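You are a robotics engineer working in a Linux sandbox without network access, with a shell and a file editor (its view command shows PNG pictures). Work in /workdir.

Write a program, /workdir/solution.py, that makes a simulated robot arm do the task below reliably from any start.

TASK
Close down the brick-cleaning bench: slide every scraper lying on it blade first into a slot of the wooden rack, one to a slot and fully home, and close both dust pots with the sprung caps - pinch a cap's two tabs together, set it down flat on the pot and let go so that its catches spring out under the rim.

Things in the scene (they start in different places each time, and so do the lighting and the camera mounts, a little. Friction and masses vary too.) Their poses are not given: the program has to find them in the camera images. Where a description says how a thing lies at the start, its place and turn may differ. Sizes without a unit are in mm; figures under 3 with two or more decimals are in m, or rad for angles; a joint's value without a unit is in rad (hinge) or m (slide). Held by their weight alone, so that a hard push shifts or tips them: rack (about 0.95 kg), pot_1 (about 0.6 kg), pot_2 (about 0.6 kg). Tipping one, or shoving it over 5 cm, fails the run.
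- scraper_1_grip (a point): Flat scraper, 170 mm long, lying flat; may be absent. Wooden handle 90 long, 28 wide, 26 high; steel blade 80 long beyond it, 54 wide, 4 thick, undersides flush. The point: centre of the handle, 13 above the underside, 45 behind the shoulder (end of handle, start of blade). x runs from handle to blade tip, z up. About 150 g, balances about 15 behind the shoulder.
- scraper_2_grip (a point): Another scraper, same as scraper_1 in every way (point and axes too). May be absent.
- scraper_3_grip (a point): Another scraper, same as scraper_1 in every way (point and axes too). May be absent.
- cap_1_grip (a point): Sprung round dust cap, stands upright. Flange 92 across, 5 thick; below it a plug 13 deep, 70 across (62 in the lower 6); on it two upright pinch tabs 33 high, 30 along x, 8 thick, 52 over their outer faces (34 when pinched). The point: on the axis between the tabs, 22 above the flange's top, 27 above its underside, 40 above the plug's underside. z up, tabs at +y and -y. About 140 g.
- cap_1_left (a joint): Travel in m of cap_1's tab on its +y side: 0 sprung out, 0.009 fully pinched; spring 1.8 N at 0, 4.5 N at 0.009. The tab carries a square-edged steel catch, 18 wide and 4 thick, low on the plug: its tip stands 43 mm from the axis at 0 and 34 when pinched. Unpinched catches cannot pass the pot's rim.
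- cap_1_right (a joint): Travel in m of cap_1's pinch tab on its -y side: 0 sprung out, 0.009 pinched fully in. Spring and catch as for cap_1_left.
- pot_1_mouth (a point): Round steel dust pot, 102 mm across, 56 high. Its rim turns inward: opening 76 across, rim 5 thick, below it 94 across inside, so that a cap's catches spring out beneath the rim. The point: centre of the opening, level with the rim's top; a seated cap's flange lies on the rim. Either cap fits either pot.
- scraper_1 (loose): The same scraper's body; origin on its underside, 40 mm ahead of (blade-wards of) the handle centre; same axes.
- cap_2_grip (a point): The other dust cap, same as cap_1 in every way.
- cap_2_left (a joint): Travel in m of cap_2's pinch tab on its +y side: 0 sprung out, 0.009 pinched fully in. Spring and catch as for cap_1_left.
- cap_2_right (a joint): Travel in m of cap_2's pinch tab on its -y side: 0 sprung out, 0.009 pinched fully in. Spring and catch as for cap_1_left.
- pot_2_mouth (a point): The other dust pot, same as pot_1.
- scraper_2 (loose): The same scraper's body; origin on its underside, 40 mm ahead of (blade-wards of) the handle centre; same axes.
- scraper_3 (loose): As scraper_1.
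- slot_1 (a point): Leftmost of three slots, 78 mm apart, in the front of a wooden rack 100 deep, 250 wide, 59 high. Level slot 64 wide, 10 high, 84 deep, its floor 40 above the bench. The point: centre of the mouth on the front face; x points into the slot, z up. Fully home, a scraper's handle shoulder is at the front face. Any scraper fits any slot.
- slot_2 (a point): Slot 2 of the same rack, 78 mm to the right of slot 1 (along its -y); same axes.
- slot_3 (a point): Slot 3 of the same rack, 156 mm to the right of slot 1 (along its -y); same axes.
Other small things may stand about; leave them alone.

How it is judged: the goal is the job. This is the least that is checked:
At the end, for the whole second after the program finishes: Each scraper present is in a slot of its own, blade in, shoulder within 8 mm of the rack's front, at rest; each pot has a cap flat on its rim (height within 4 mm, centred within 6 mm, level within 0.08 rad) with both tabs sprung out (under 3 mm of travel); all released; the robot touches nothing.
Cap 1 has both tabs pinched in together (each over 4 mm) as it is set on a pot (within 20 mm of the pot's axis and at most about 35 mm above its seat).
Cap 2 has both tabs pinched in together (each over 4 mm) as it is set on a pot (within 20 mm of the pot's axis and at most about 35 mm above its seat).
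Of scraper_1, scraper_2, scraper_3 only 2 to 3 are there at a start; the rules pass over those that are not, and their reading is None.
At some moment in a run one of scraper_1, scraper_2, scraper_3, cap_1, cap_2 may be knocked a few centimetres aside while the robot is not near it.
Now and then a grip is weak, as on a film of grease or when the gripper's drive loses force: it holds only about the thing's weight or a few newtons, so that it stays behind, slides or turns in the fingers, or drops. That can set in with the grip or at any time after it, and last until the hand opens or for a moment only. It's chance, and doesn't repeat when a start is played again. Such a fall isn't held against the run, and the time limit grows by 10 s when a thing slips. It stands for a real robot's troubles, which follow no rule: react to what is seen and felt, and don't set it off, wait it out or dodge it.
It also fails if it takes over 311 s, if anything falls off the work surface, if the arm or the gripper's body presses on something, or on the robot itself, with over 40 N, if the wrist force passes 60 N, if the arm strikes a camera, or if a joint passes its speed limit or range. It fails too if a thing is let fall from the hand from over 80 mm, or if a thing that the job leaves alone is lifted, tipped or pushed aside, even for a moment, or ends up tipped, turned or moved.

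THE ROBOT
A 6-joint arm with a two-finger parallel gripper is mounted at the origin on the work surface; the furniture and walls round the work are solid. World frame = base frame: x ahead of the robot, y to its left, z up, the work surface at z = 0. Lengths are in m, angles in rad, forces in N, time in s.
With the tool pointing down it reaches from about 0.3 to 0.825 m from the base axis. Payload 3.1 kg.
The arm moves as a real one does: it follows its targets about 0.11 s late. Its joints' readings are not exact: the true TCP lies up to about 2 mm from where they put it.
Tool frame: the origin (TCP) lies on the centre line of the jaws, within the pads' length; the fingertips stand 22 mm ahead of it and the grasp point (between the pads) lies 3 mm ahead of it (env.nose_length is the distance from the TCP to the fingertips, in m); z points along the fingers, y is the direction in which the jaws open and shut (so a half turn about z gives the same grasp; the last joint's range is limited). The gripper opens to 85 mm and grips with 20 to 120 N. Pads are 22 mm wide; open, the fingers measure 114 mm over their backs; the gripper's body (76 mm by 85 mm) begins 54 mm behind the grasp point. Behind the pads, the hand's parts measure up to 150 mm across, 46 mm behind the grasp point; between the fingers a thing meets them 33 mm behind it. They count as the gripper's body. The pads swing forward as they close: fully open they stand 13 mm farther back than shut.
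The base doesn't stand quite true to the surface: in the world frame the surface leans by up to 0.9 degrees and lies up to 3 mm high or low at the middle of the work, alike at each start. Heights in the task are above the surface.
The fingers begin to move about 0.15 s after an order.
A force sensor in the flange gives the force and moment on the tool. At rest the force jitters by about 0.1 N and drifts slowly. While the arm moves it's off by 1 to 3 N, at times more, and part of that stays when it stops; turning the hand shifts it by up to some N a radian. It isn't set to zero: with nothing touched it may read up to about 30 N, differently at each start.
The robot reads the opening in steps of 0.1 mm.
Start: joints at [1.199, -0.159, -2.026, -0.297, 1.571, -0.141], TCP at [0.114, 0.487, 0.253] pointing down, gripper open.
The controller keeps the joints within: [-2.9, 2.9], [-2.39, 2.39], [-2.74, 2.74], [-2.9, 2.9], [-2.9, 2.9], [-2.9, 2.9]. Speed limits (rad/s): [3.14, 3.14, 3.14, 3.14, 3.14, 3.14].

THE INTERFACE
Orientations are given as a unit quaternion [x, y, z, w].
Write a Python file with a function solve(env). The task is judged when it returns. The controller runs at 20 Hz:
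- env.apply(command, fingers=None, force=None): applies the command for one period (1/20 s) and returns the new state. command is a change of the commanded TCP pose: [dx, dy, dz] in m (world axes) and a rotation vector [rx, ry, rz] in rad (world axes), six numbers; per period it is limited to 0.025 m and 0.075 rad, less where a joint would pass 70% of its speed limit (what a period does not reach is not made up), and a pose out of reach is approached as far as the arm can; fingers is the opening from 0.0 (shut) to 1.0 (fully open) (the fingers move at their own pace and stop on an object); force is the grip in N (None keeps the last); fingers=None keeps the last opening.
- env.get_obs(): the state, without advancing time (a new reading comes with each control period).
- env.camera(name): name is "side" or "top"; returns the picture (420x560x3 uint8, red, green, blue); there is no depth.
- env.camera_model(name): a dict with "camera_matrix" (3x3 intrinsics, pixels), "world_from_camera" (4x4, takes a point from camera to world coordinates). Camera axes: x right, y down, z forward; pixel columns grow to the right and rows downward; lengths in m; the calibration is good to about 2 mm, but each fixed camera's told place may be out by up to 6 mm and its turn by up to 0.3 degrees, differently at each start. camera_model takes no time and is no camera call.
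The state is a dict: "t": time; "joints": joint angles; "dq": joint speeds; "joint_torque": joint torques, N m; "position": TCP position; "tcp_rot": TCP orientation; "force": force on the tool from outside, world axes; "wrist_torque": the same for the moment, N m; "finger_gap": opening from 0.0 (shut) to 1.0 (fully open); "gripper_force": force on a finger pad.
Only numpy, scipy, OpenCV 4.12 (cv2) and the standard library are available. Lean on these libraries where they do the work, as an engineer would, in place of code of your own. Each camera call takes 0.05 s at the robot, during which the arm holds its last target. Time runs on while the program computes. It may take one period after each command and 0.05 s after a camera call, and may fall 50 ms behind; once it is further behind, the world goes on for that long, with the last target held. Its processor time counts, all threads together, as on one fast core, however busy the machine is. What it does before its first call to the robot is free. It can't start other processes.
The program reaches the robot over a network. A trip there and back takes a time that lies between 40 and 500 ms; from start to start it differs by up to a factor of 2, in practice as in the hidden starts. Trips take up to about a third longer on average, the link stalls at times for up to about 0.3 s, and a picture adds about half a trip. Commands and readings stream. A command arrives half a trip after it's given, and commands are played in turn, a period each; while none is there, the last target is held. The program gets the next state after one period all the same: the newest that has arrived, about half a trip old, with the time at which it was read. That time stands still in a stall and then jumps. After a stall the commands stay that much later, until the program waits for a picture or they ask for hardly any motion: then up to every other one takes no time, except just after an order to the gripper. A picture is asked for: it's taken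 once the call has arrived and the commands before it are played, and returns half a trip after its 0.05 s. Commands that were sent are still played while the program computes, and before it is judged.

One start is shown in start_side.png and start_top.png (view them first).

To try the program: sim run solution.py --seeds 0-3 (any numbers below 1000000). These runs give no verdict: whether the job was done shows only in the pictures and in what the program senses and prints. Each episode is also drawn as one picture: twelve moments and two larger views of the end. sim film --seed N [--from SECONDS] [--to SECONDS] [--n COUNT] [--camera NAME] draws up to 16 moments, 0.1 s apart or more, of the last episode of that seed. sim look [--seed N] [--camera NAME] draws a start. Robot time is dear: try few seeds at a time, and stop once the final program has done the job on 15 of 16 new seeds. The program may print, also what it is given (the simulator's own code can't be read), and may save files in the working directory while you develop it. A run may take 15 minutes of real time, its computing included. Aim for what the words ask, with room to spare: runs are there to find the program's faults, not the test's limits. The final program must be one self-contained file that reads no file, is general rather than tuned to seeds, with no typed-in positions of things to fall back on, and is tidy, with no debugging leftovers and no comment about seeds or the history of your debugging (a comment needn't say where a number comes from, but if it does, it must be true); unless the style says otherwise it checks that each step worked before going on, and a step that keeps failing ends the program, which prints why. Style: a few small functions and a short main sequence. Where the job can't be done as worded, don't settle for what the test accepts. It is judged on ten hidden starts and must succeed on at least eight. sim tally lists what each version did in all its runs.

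View /workdir/start_side.png

View /workdir/start_top.png

```bash
cd /workdir; ls -la; sim --help; sim run --help; sim film --help; sim look --help; nproc; python3 -V
```

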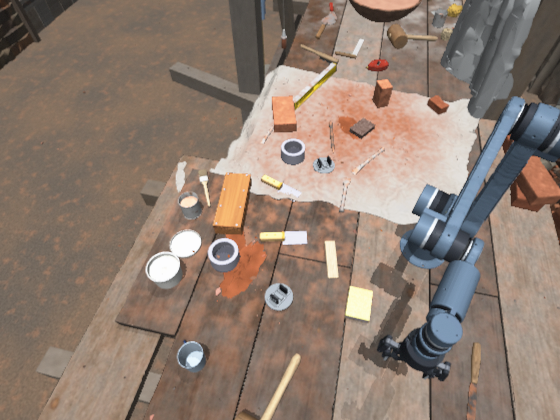

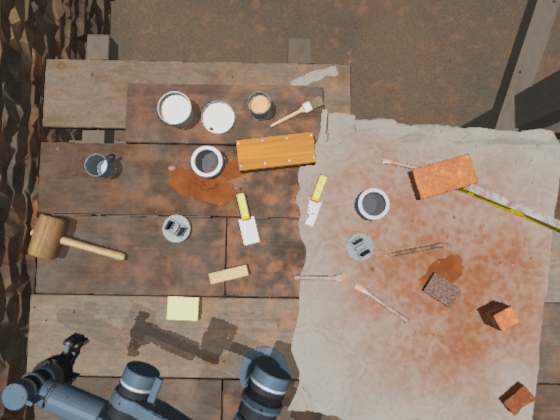

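```text
total 696
drwxr-xr-x  3 agent agent   4096 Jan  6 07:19 .
drwxr-xr-x 23 root  root    4096 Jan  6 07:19 ..
drwxr-xr-x  2 agent agent   4096 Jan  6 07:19 pics
-rw-r--r--  1 agent agent 351515 Jan  1  1970 start_side.png
-rw-r--r--  1 agent agent 347777 Jan  1  1970 start_top.png
usage: sim [-h] {run,look,film,tally} ...

positional arguments:
  {run,look,film,tally}

options:
  -h, --help            show this help message and exit
usage: sim run [-h] [--seeds SEEDS] [--film] program

positional arguments:
  program

options:
  -h, --help     show this help message and exit
  --seeds SEEDS
  --film
usage: sim film [-h] [--seed SEED] [--from START] [--to STOP] [--n N]
                [--camera CAMERA]

options:
  -h, --help       show this help message and exit
  --seed SEED
  --from START
  --to STOP
  --n N
  --camera CAMERA
usage: sim look [-h] [--seed SEED] [--camera CAMERA]

options:
  -h, --help       show this help message and exit
  --seed SEED
  --camera CAMERA
4
Python 3.13.15
```

```bash
cd /workdir; python3 -c "
import cv2
a=cv2.imread('start_top.png')[90:310,140:420];b=cv2.imread('start_side.png')[110:330,130:410]
cv2.imwrite('a.png',cv2.resize(a,None,fx=5,fy=5,interpolation=cv2.INTER_CUBIC));cv2.imwrite('b.png',cv2.resize(b,None,fx=5,fy=5,interpolation=cv2.INTER_CUBIC))"
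for s in 1 2; do sim look --seed $s; done; ls pics; sim tally
```

View /workdir/a.png

View /workdir/b.png

```text
picture: /workdir/pics/look_1.png
picture: /workdir/pics/look_2.png
look_1.png
look_2.png
no runs yet
```

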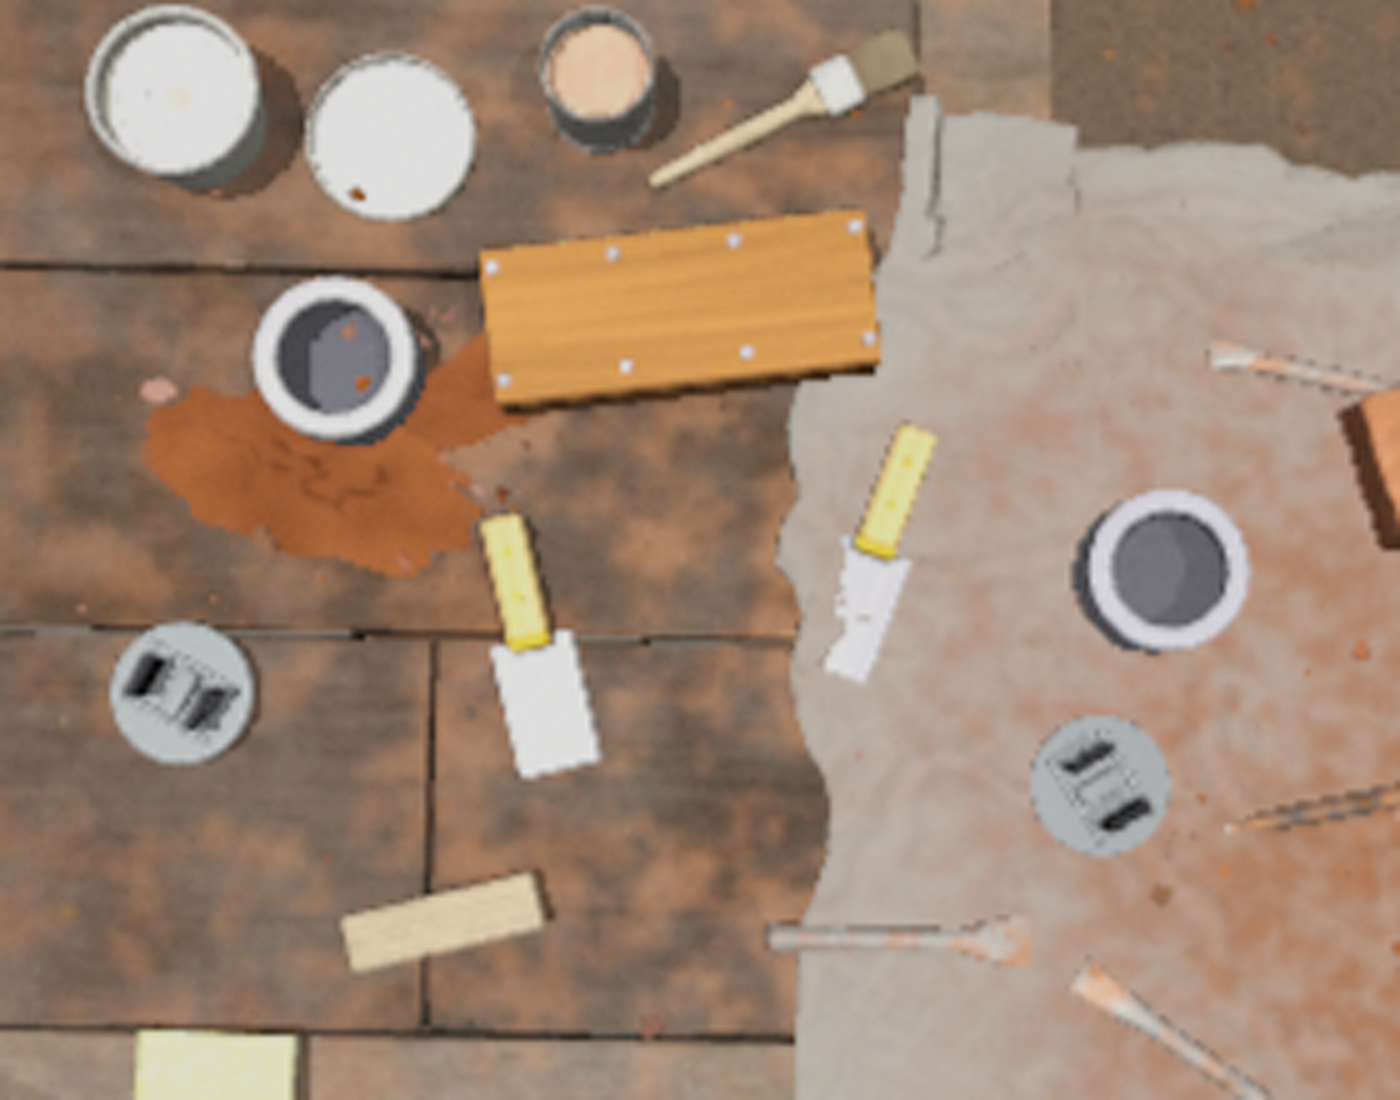

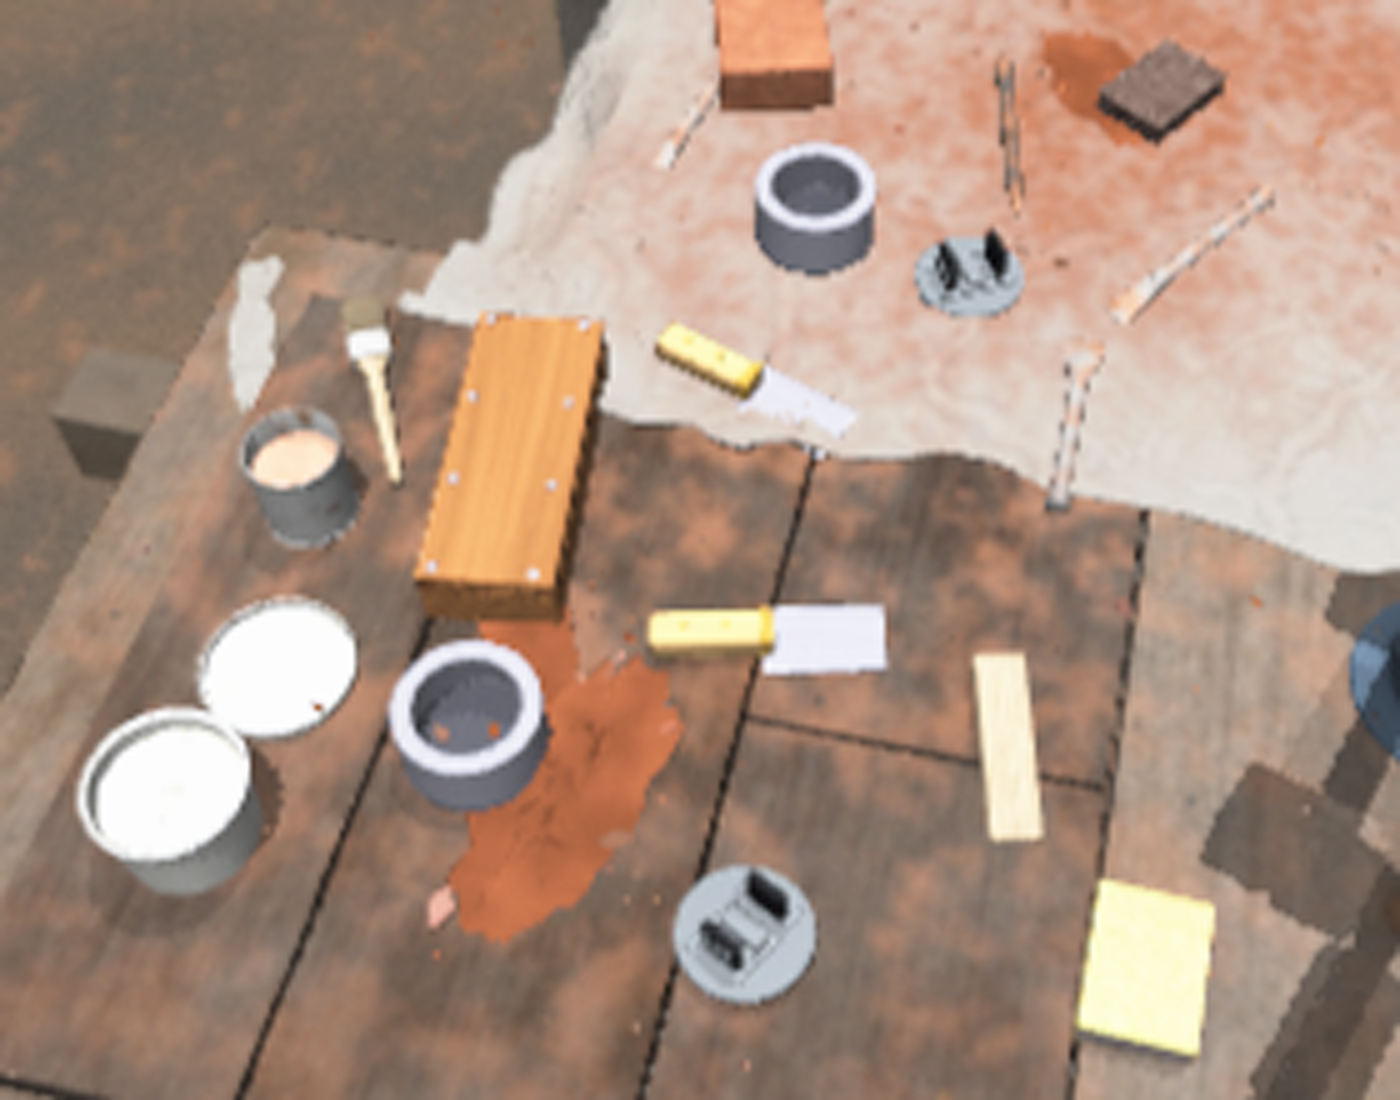

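View /workdir/pics/look_1.png

View /workdir/pics/look_2.png

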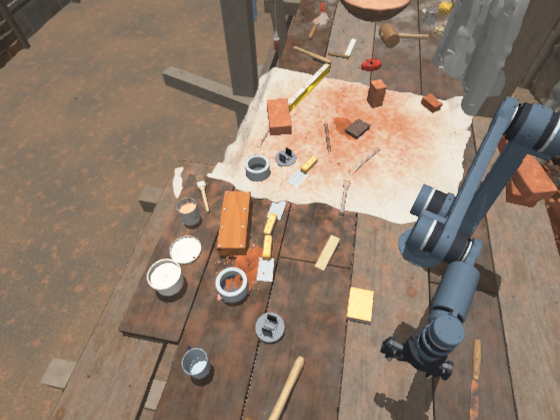

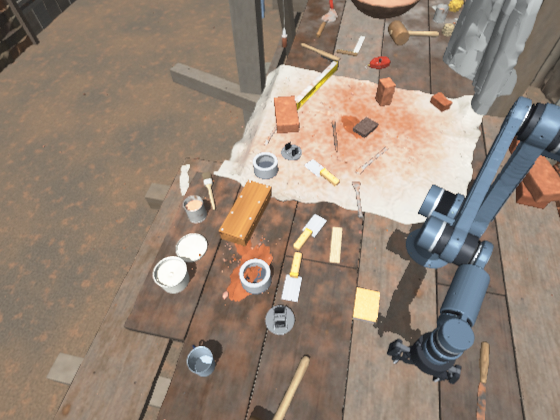

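```bash
cd /workdir; mkdir -p data; cat > cap.py <<'E'
import numpy as np, pickle, os, time
def solve(env):
    d={}
    for n in ('top','side'):
        d[n]=env.camera(n); d[n+'_m']=env.camera_model(n)
    d['top2']=env.camera('top')
    d['obs']=env.get_obs()
    print(d['obs'],d['top_m'],d['side_m'],env.nose_length,[a for a in dir(env) if not a.startswith('_')])
    pickle.dump(d,open('data/s_%d.pkl'%int(time.time()*1000),'wb'))
E
time sim run cap.py --seeds 0-1; ls data pics
```

```text
seed 0: ran (1.83 s)
  peaks (forces smoothed over 0.04 s; joint_speed as a share of its limit): {'wrist_N': 0.05, 'joint_speed': 0.0}
  printed:
    {'t': 0.4833, 'joints': array([ 1.20135149, -0.15859574, -2.03291292, -0.28942328,  1.57300858,
           -0.14100376]), 'dq': array([ 0.00011364, -0.00029984,  0.00156019, -0.00135245, -0.00076438,
           -0.00129132]), 'joint_torque': array([ -0.17673054, -23.50071007,  18.19982454,  -4.45590706,
            -0.0454611 ,  -0.03481299]), 'position': array([0.11143804, 0.48373265, 0.24811506]), 'tcp_rot': array([ 0.78307475,  0.62188667, -0.00664041,  0.00261017]), 'force': array([ 3.21368986,  5.28850949, -9.75528689]), 'wrist_torque': array([ 0.15436851, -0.19435771, -0.05590044]), 'gripper_force': 0.0, 'finger_gap': 1.0004215456674472} {'camera_matrix': array([[415.03830613,   0.        , 279.77431755],
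           [  0.        , 415.03830613, 207.83587353],
           [  0.        ,   0.        ,   1.        ]]), 'world_from_camera': array([[ 0.00271903, -0.99896284,  0.04545163,  0.46045135],
           [-0.99998091, -0.00296836, -0.00541916, -0.00418244],
           [ 0.00554846, -0.04543603, -0.99895184,  1.37986144],
           [ 0.        ,  0.        ,  0.        ,  1.        ]])} {'camera_matrix': array([[365.31924797,   0.        , 287.25537574],
           [  0.        , 365.31924797, 206.95573037],
           [  0.        ,   0.        ,   1.        ]]), 'world_from_camera': array([[-0.97826101, -0.16747472,  0.12230136,  0.33753314],
           [-0.20737039,  0.78513635, -0.58357385,  0.73230541],
           [ 0.00171063, -0.59624922, -0.80279757,  1.12947731],
           [ 0.        ,  0.        ,  0.        ,  1.        ]])} 0.022 ['MotionError', 'apply', 'camera', 'camera_model', 'get_obs', 'nose_length']
seed 1: ran (1.69 s)
  peaks (forces smoothed over 0.04 s; joint_speed as a share of its limit): {'wrist_N': 0.05, 'joint_speed': 0.0}
  printed:
    {'t': 0.3667, 'joints': array([ 1.20132213, -0.15859362, -2.0329161 , -0.28942502,  1.57304105,
           -0.14099984]), 'dq': array([-3.37496822e-04, -5.01374044e-04, -2.27731285e-04, -6.18763507e-05,
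            1.15604406e-03, -8.92585286e-04]), 'joint_torque': array([ -0.13227777, -23.4008772 ,  18.28584437,  -4.3967937 ,
             0.03306404,   0.05065903]), 'position': array([0.11144564, 0.48373127, 0.24811266]), 'tcp_rot': array([ 0.78308515,  0.62187353, -0.00665019,  0.00259698]), 'force': array([ 0.96801469, -5.7085457 , -2.50421843]), 'wrist_torque': array([-0.0614282 ,  0.00671015, -0.05230632]), 'gripper_force': 0.0, 'finger_gap': 1.0004215456674472} {'camera_matrix': array([[415.03830613,   0.        , 279.77431755],
           [  0.        , 415.03830613, 207.83587353],
           [  0.        ,   0.        ,   1.        ]]), 'world_from_camera': array([[-0.01924668, -0.9995969 ,  0.02087131,  0.46019068],
           [-0.99976241,  0.01902784, -0.01063337, -0.01489137],
           [ 0.01023195, -0.02107101, -0.99972562,  1.37542369],
           [ 0.        ,  0.        ,  0.        ,  1.        ]])} {'camera_matrix': array([[365.31924797,   0.        , 287.25537574],
           [  0.        , 365.31924797, 206.95573037],
           [  0.        ,   0.        ,   1.        ]]), 'world_from_camera': array([[-0.98275583, -0.15210485,  0.10514323,  0.35530664],
           [-0.1848477 ,  0.79362233, -0.5796507 ,  0.73739207],
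           [ 0.00472367, -0.58909058, -0.8080532 ,  1.15251295],
           [ 0.        ,  0.        ,  0.        ,  1.        ]])} 0.022 ['MotionError', 'apply', 'camera', 'camera_model', 'get_obs', 'nose_length']
2 run
data:
s_1799219996688.pkl
s_1799219997395.pkl

pics:
look_1.png
look_2.png

real	0m3.945s
user	0m0.020s
sys	0m0.004s
```

```bash
cd /workdir; sed -i '/print/d' cap.py; sim run cap.py --seeds 2-23 | grep -c ran; python3 -c "
import pickle,glob,cv2,numpy as np
F=sorted(glob.glob('data/s_*'));print(len(F))
T=[pickle.load(open(f,'rb'))['top'][100:290,130:430,::-1] for f in F]
for k in range(2):
  cv2.imwrite('m%d.png'%k,cv2.resize(np.vstack([np.hstack(T[12*k+3*i:12*k+3*i+3]) for i in range(4)]),None,fx=2,fy=2,interpolation=cv2.INTER_CUBIC))
"
```

View /workdir/m0.png

View /workdir/m1.png

```text
22
24
```

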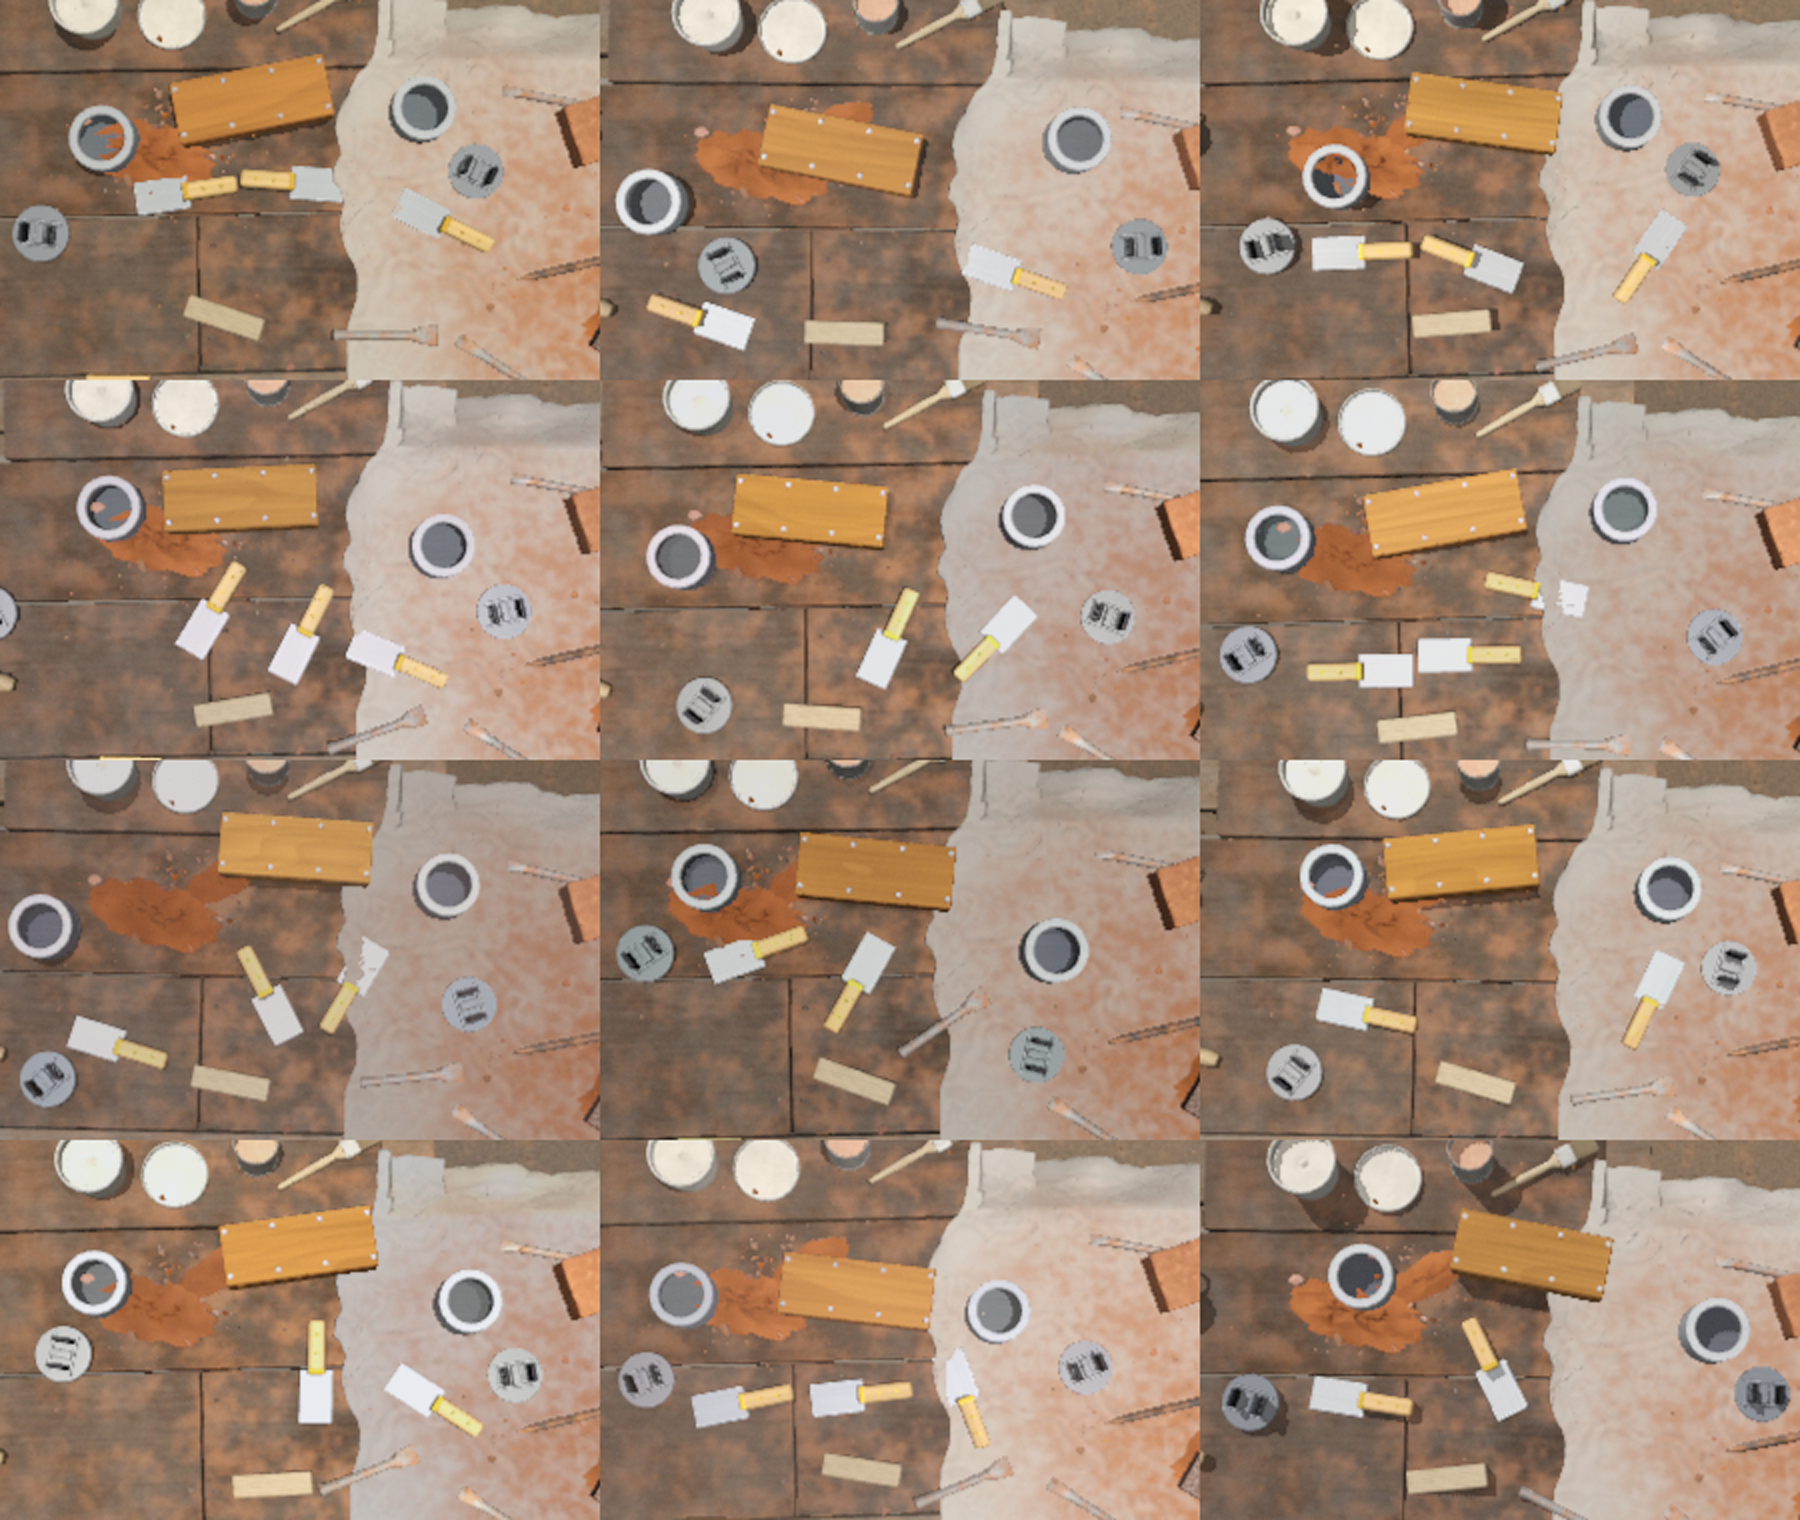

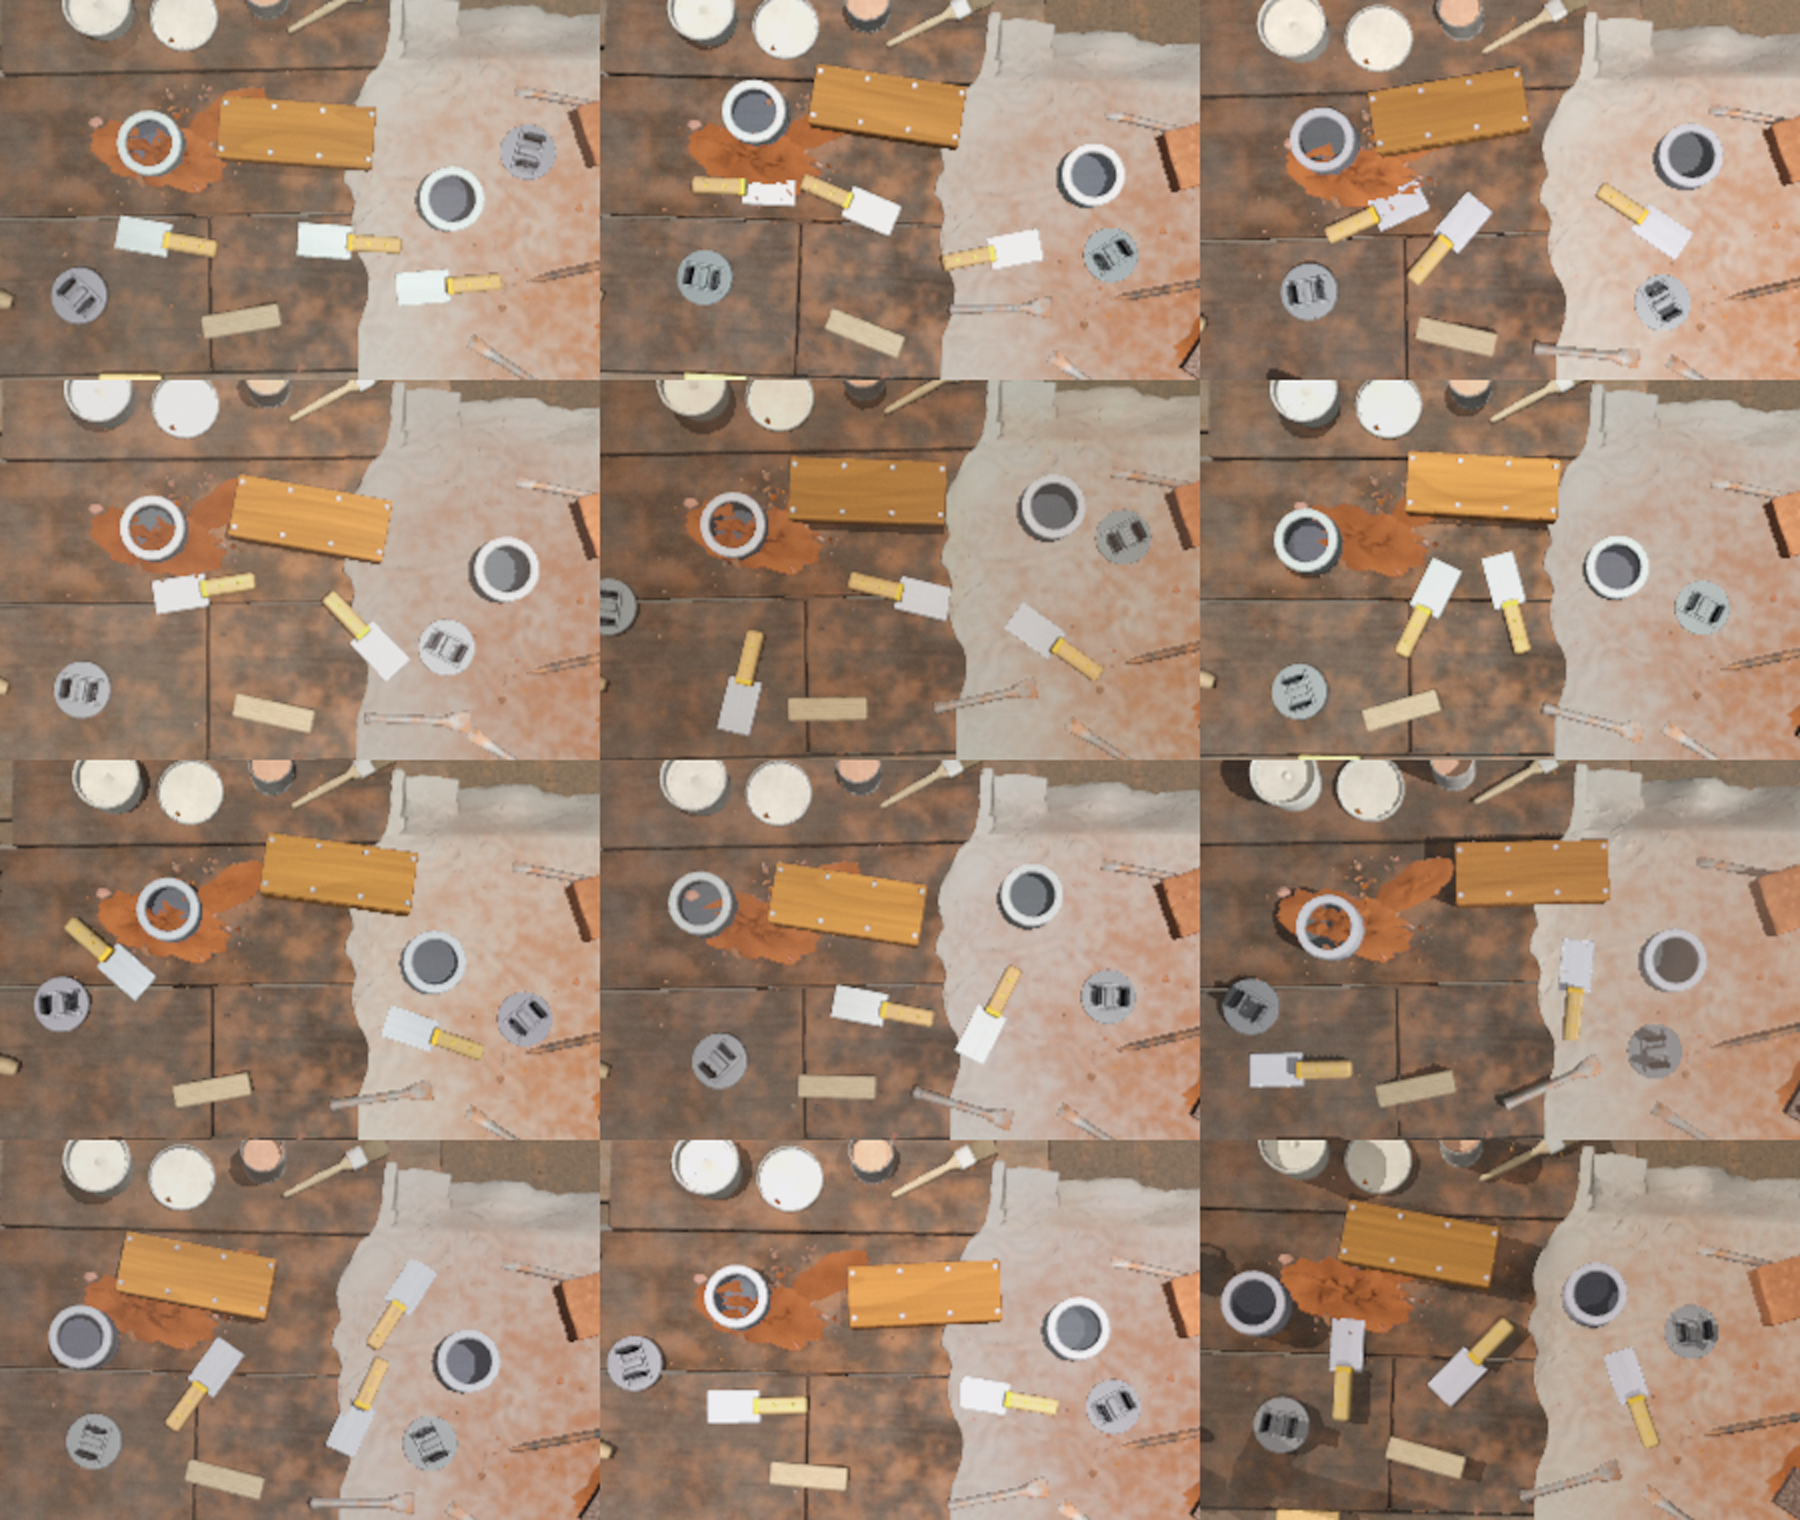

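```bash
cd /workdir; cat > util.py <<'E'
import pickle,glob,cv2,numpy as np
D=[pickle.load(open(f,'rb')) for f in sorted(glob.glob('data/s_*'))]
def rect(d,n,h,x0=.85,y0=.55,nx=325,ny=550,s=.002):
    m=d[n+'_m'];P=m['camera_matrix']@np.linalg.inv(m['world_from_camera'])[:3]
    H=P@np.array([[0,-s,x0],[-s,0,y0],[0,0,h],[0,0,1]])
    return cv2.warpPerspective(d[n],H,(ny,nx),flags=cv2.INTER_CUBIC|cv2.WARP_INVERSE_MAP)
E
python3 -c "
from util import *
rows=[]
for i in (0,6,20,23):
  r=rect(D[i],'top',.026);f=r.astype(np.float32);R,G,B=f[...,0],f[...,1],f[...,2]
  y=np.clip(2*(G-B)-(R-G),0,255);w=np.clip(128+500*(R-B)/(R+B+1),0,255)
  g=lambda a:cv2.cvtColor(a.astype('u1'),cv2.COLOR_GRAY2BGR)
  rows.append(np.hstack([r[...,::-1],g(y),g(w)]))
cv2.imwrite('a.png',np.vstack(rows))
a=np.hstack([D[8]['top'][120:280,180:400],D[8]['side'][130:290,180:400]]);b=np.hstack([D[20]['top'][120:280,180:400],D[20]['side'][130:290,180:400]])
cv2.imwrite('b.png',cv2.resize(np.vstack([a,b])[...,::-1],None,fx=4,fy=4,interpolation=cv2.INTER_NEAREST))
print([round(d['obs']['t'],2) for d in D]); print((D[0]['top'].astype(float)-D[0]['top2']).std())
"
```

View /workdir/a.png

View /workdir/b.png

```text
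[0.37, 0.48, 0.49, 0.33, 0.62, 0.33, 0.43, 0.39, 0.35, 0.34, 0.38, 0.33, 0.33, 0.47, 0.41, 0.36, 0.41, 0.39, 0.33, 0.56, 0.39, 0.46, 0.33, 0.38]
1.5530385768168844
```

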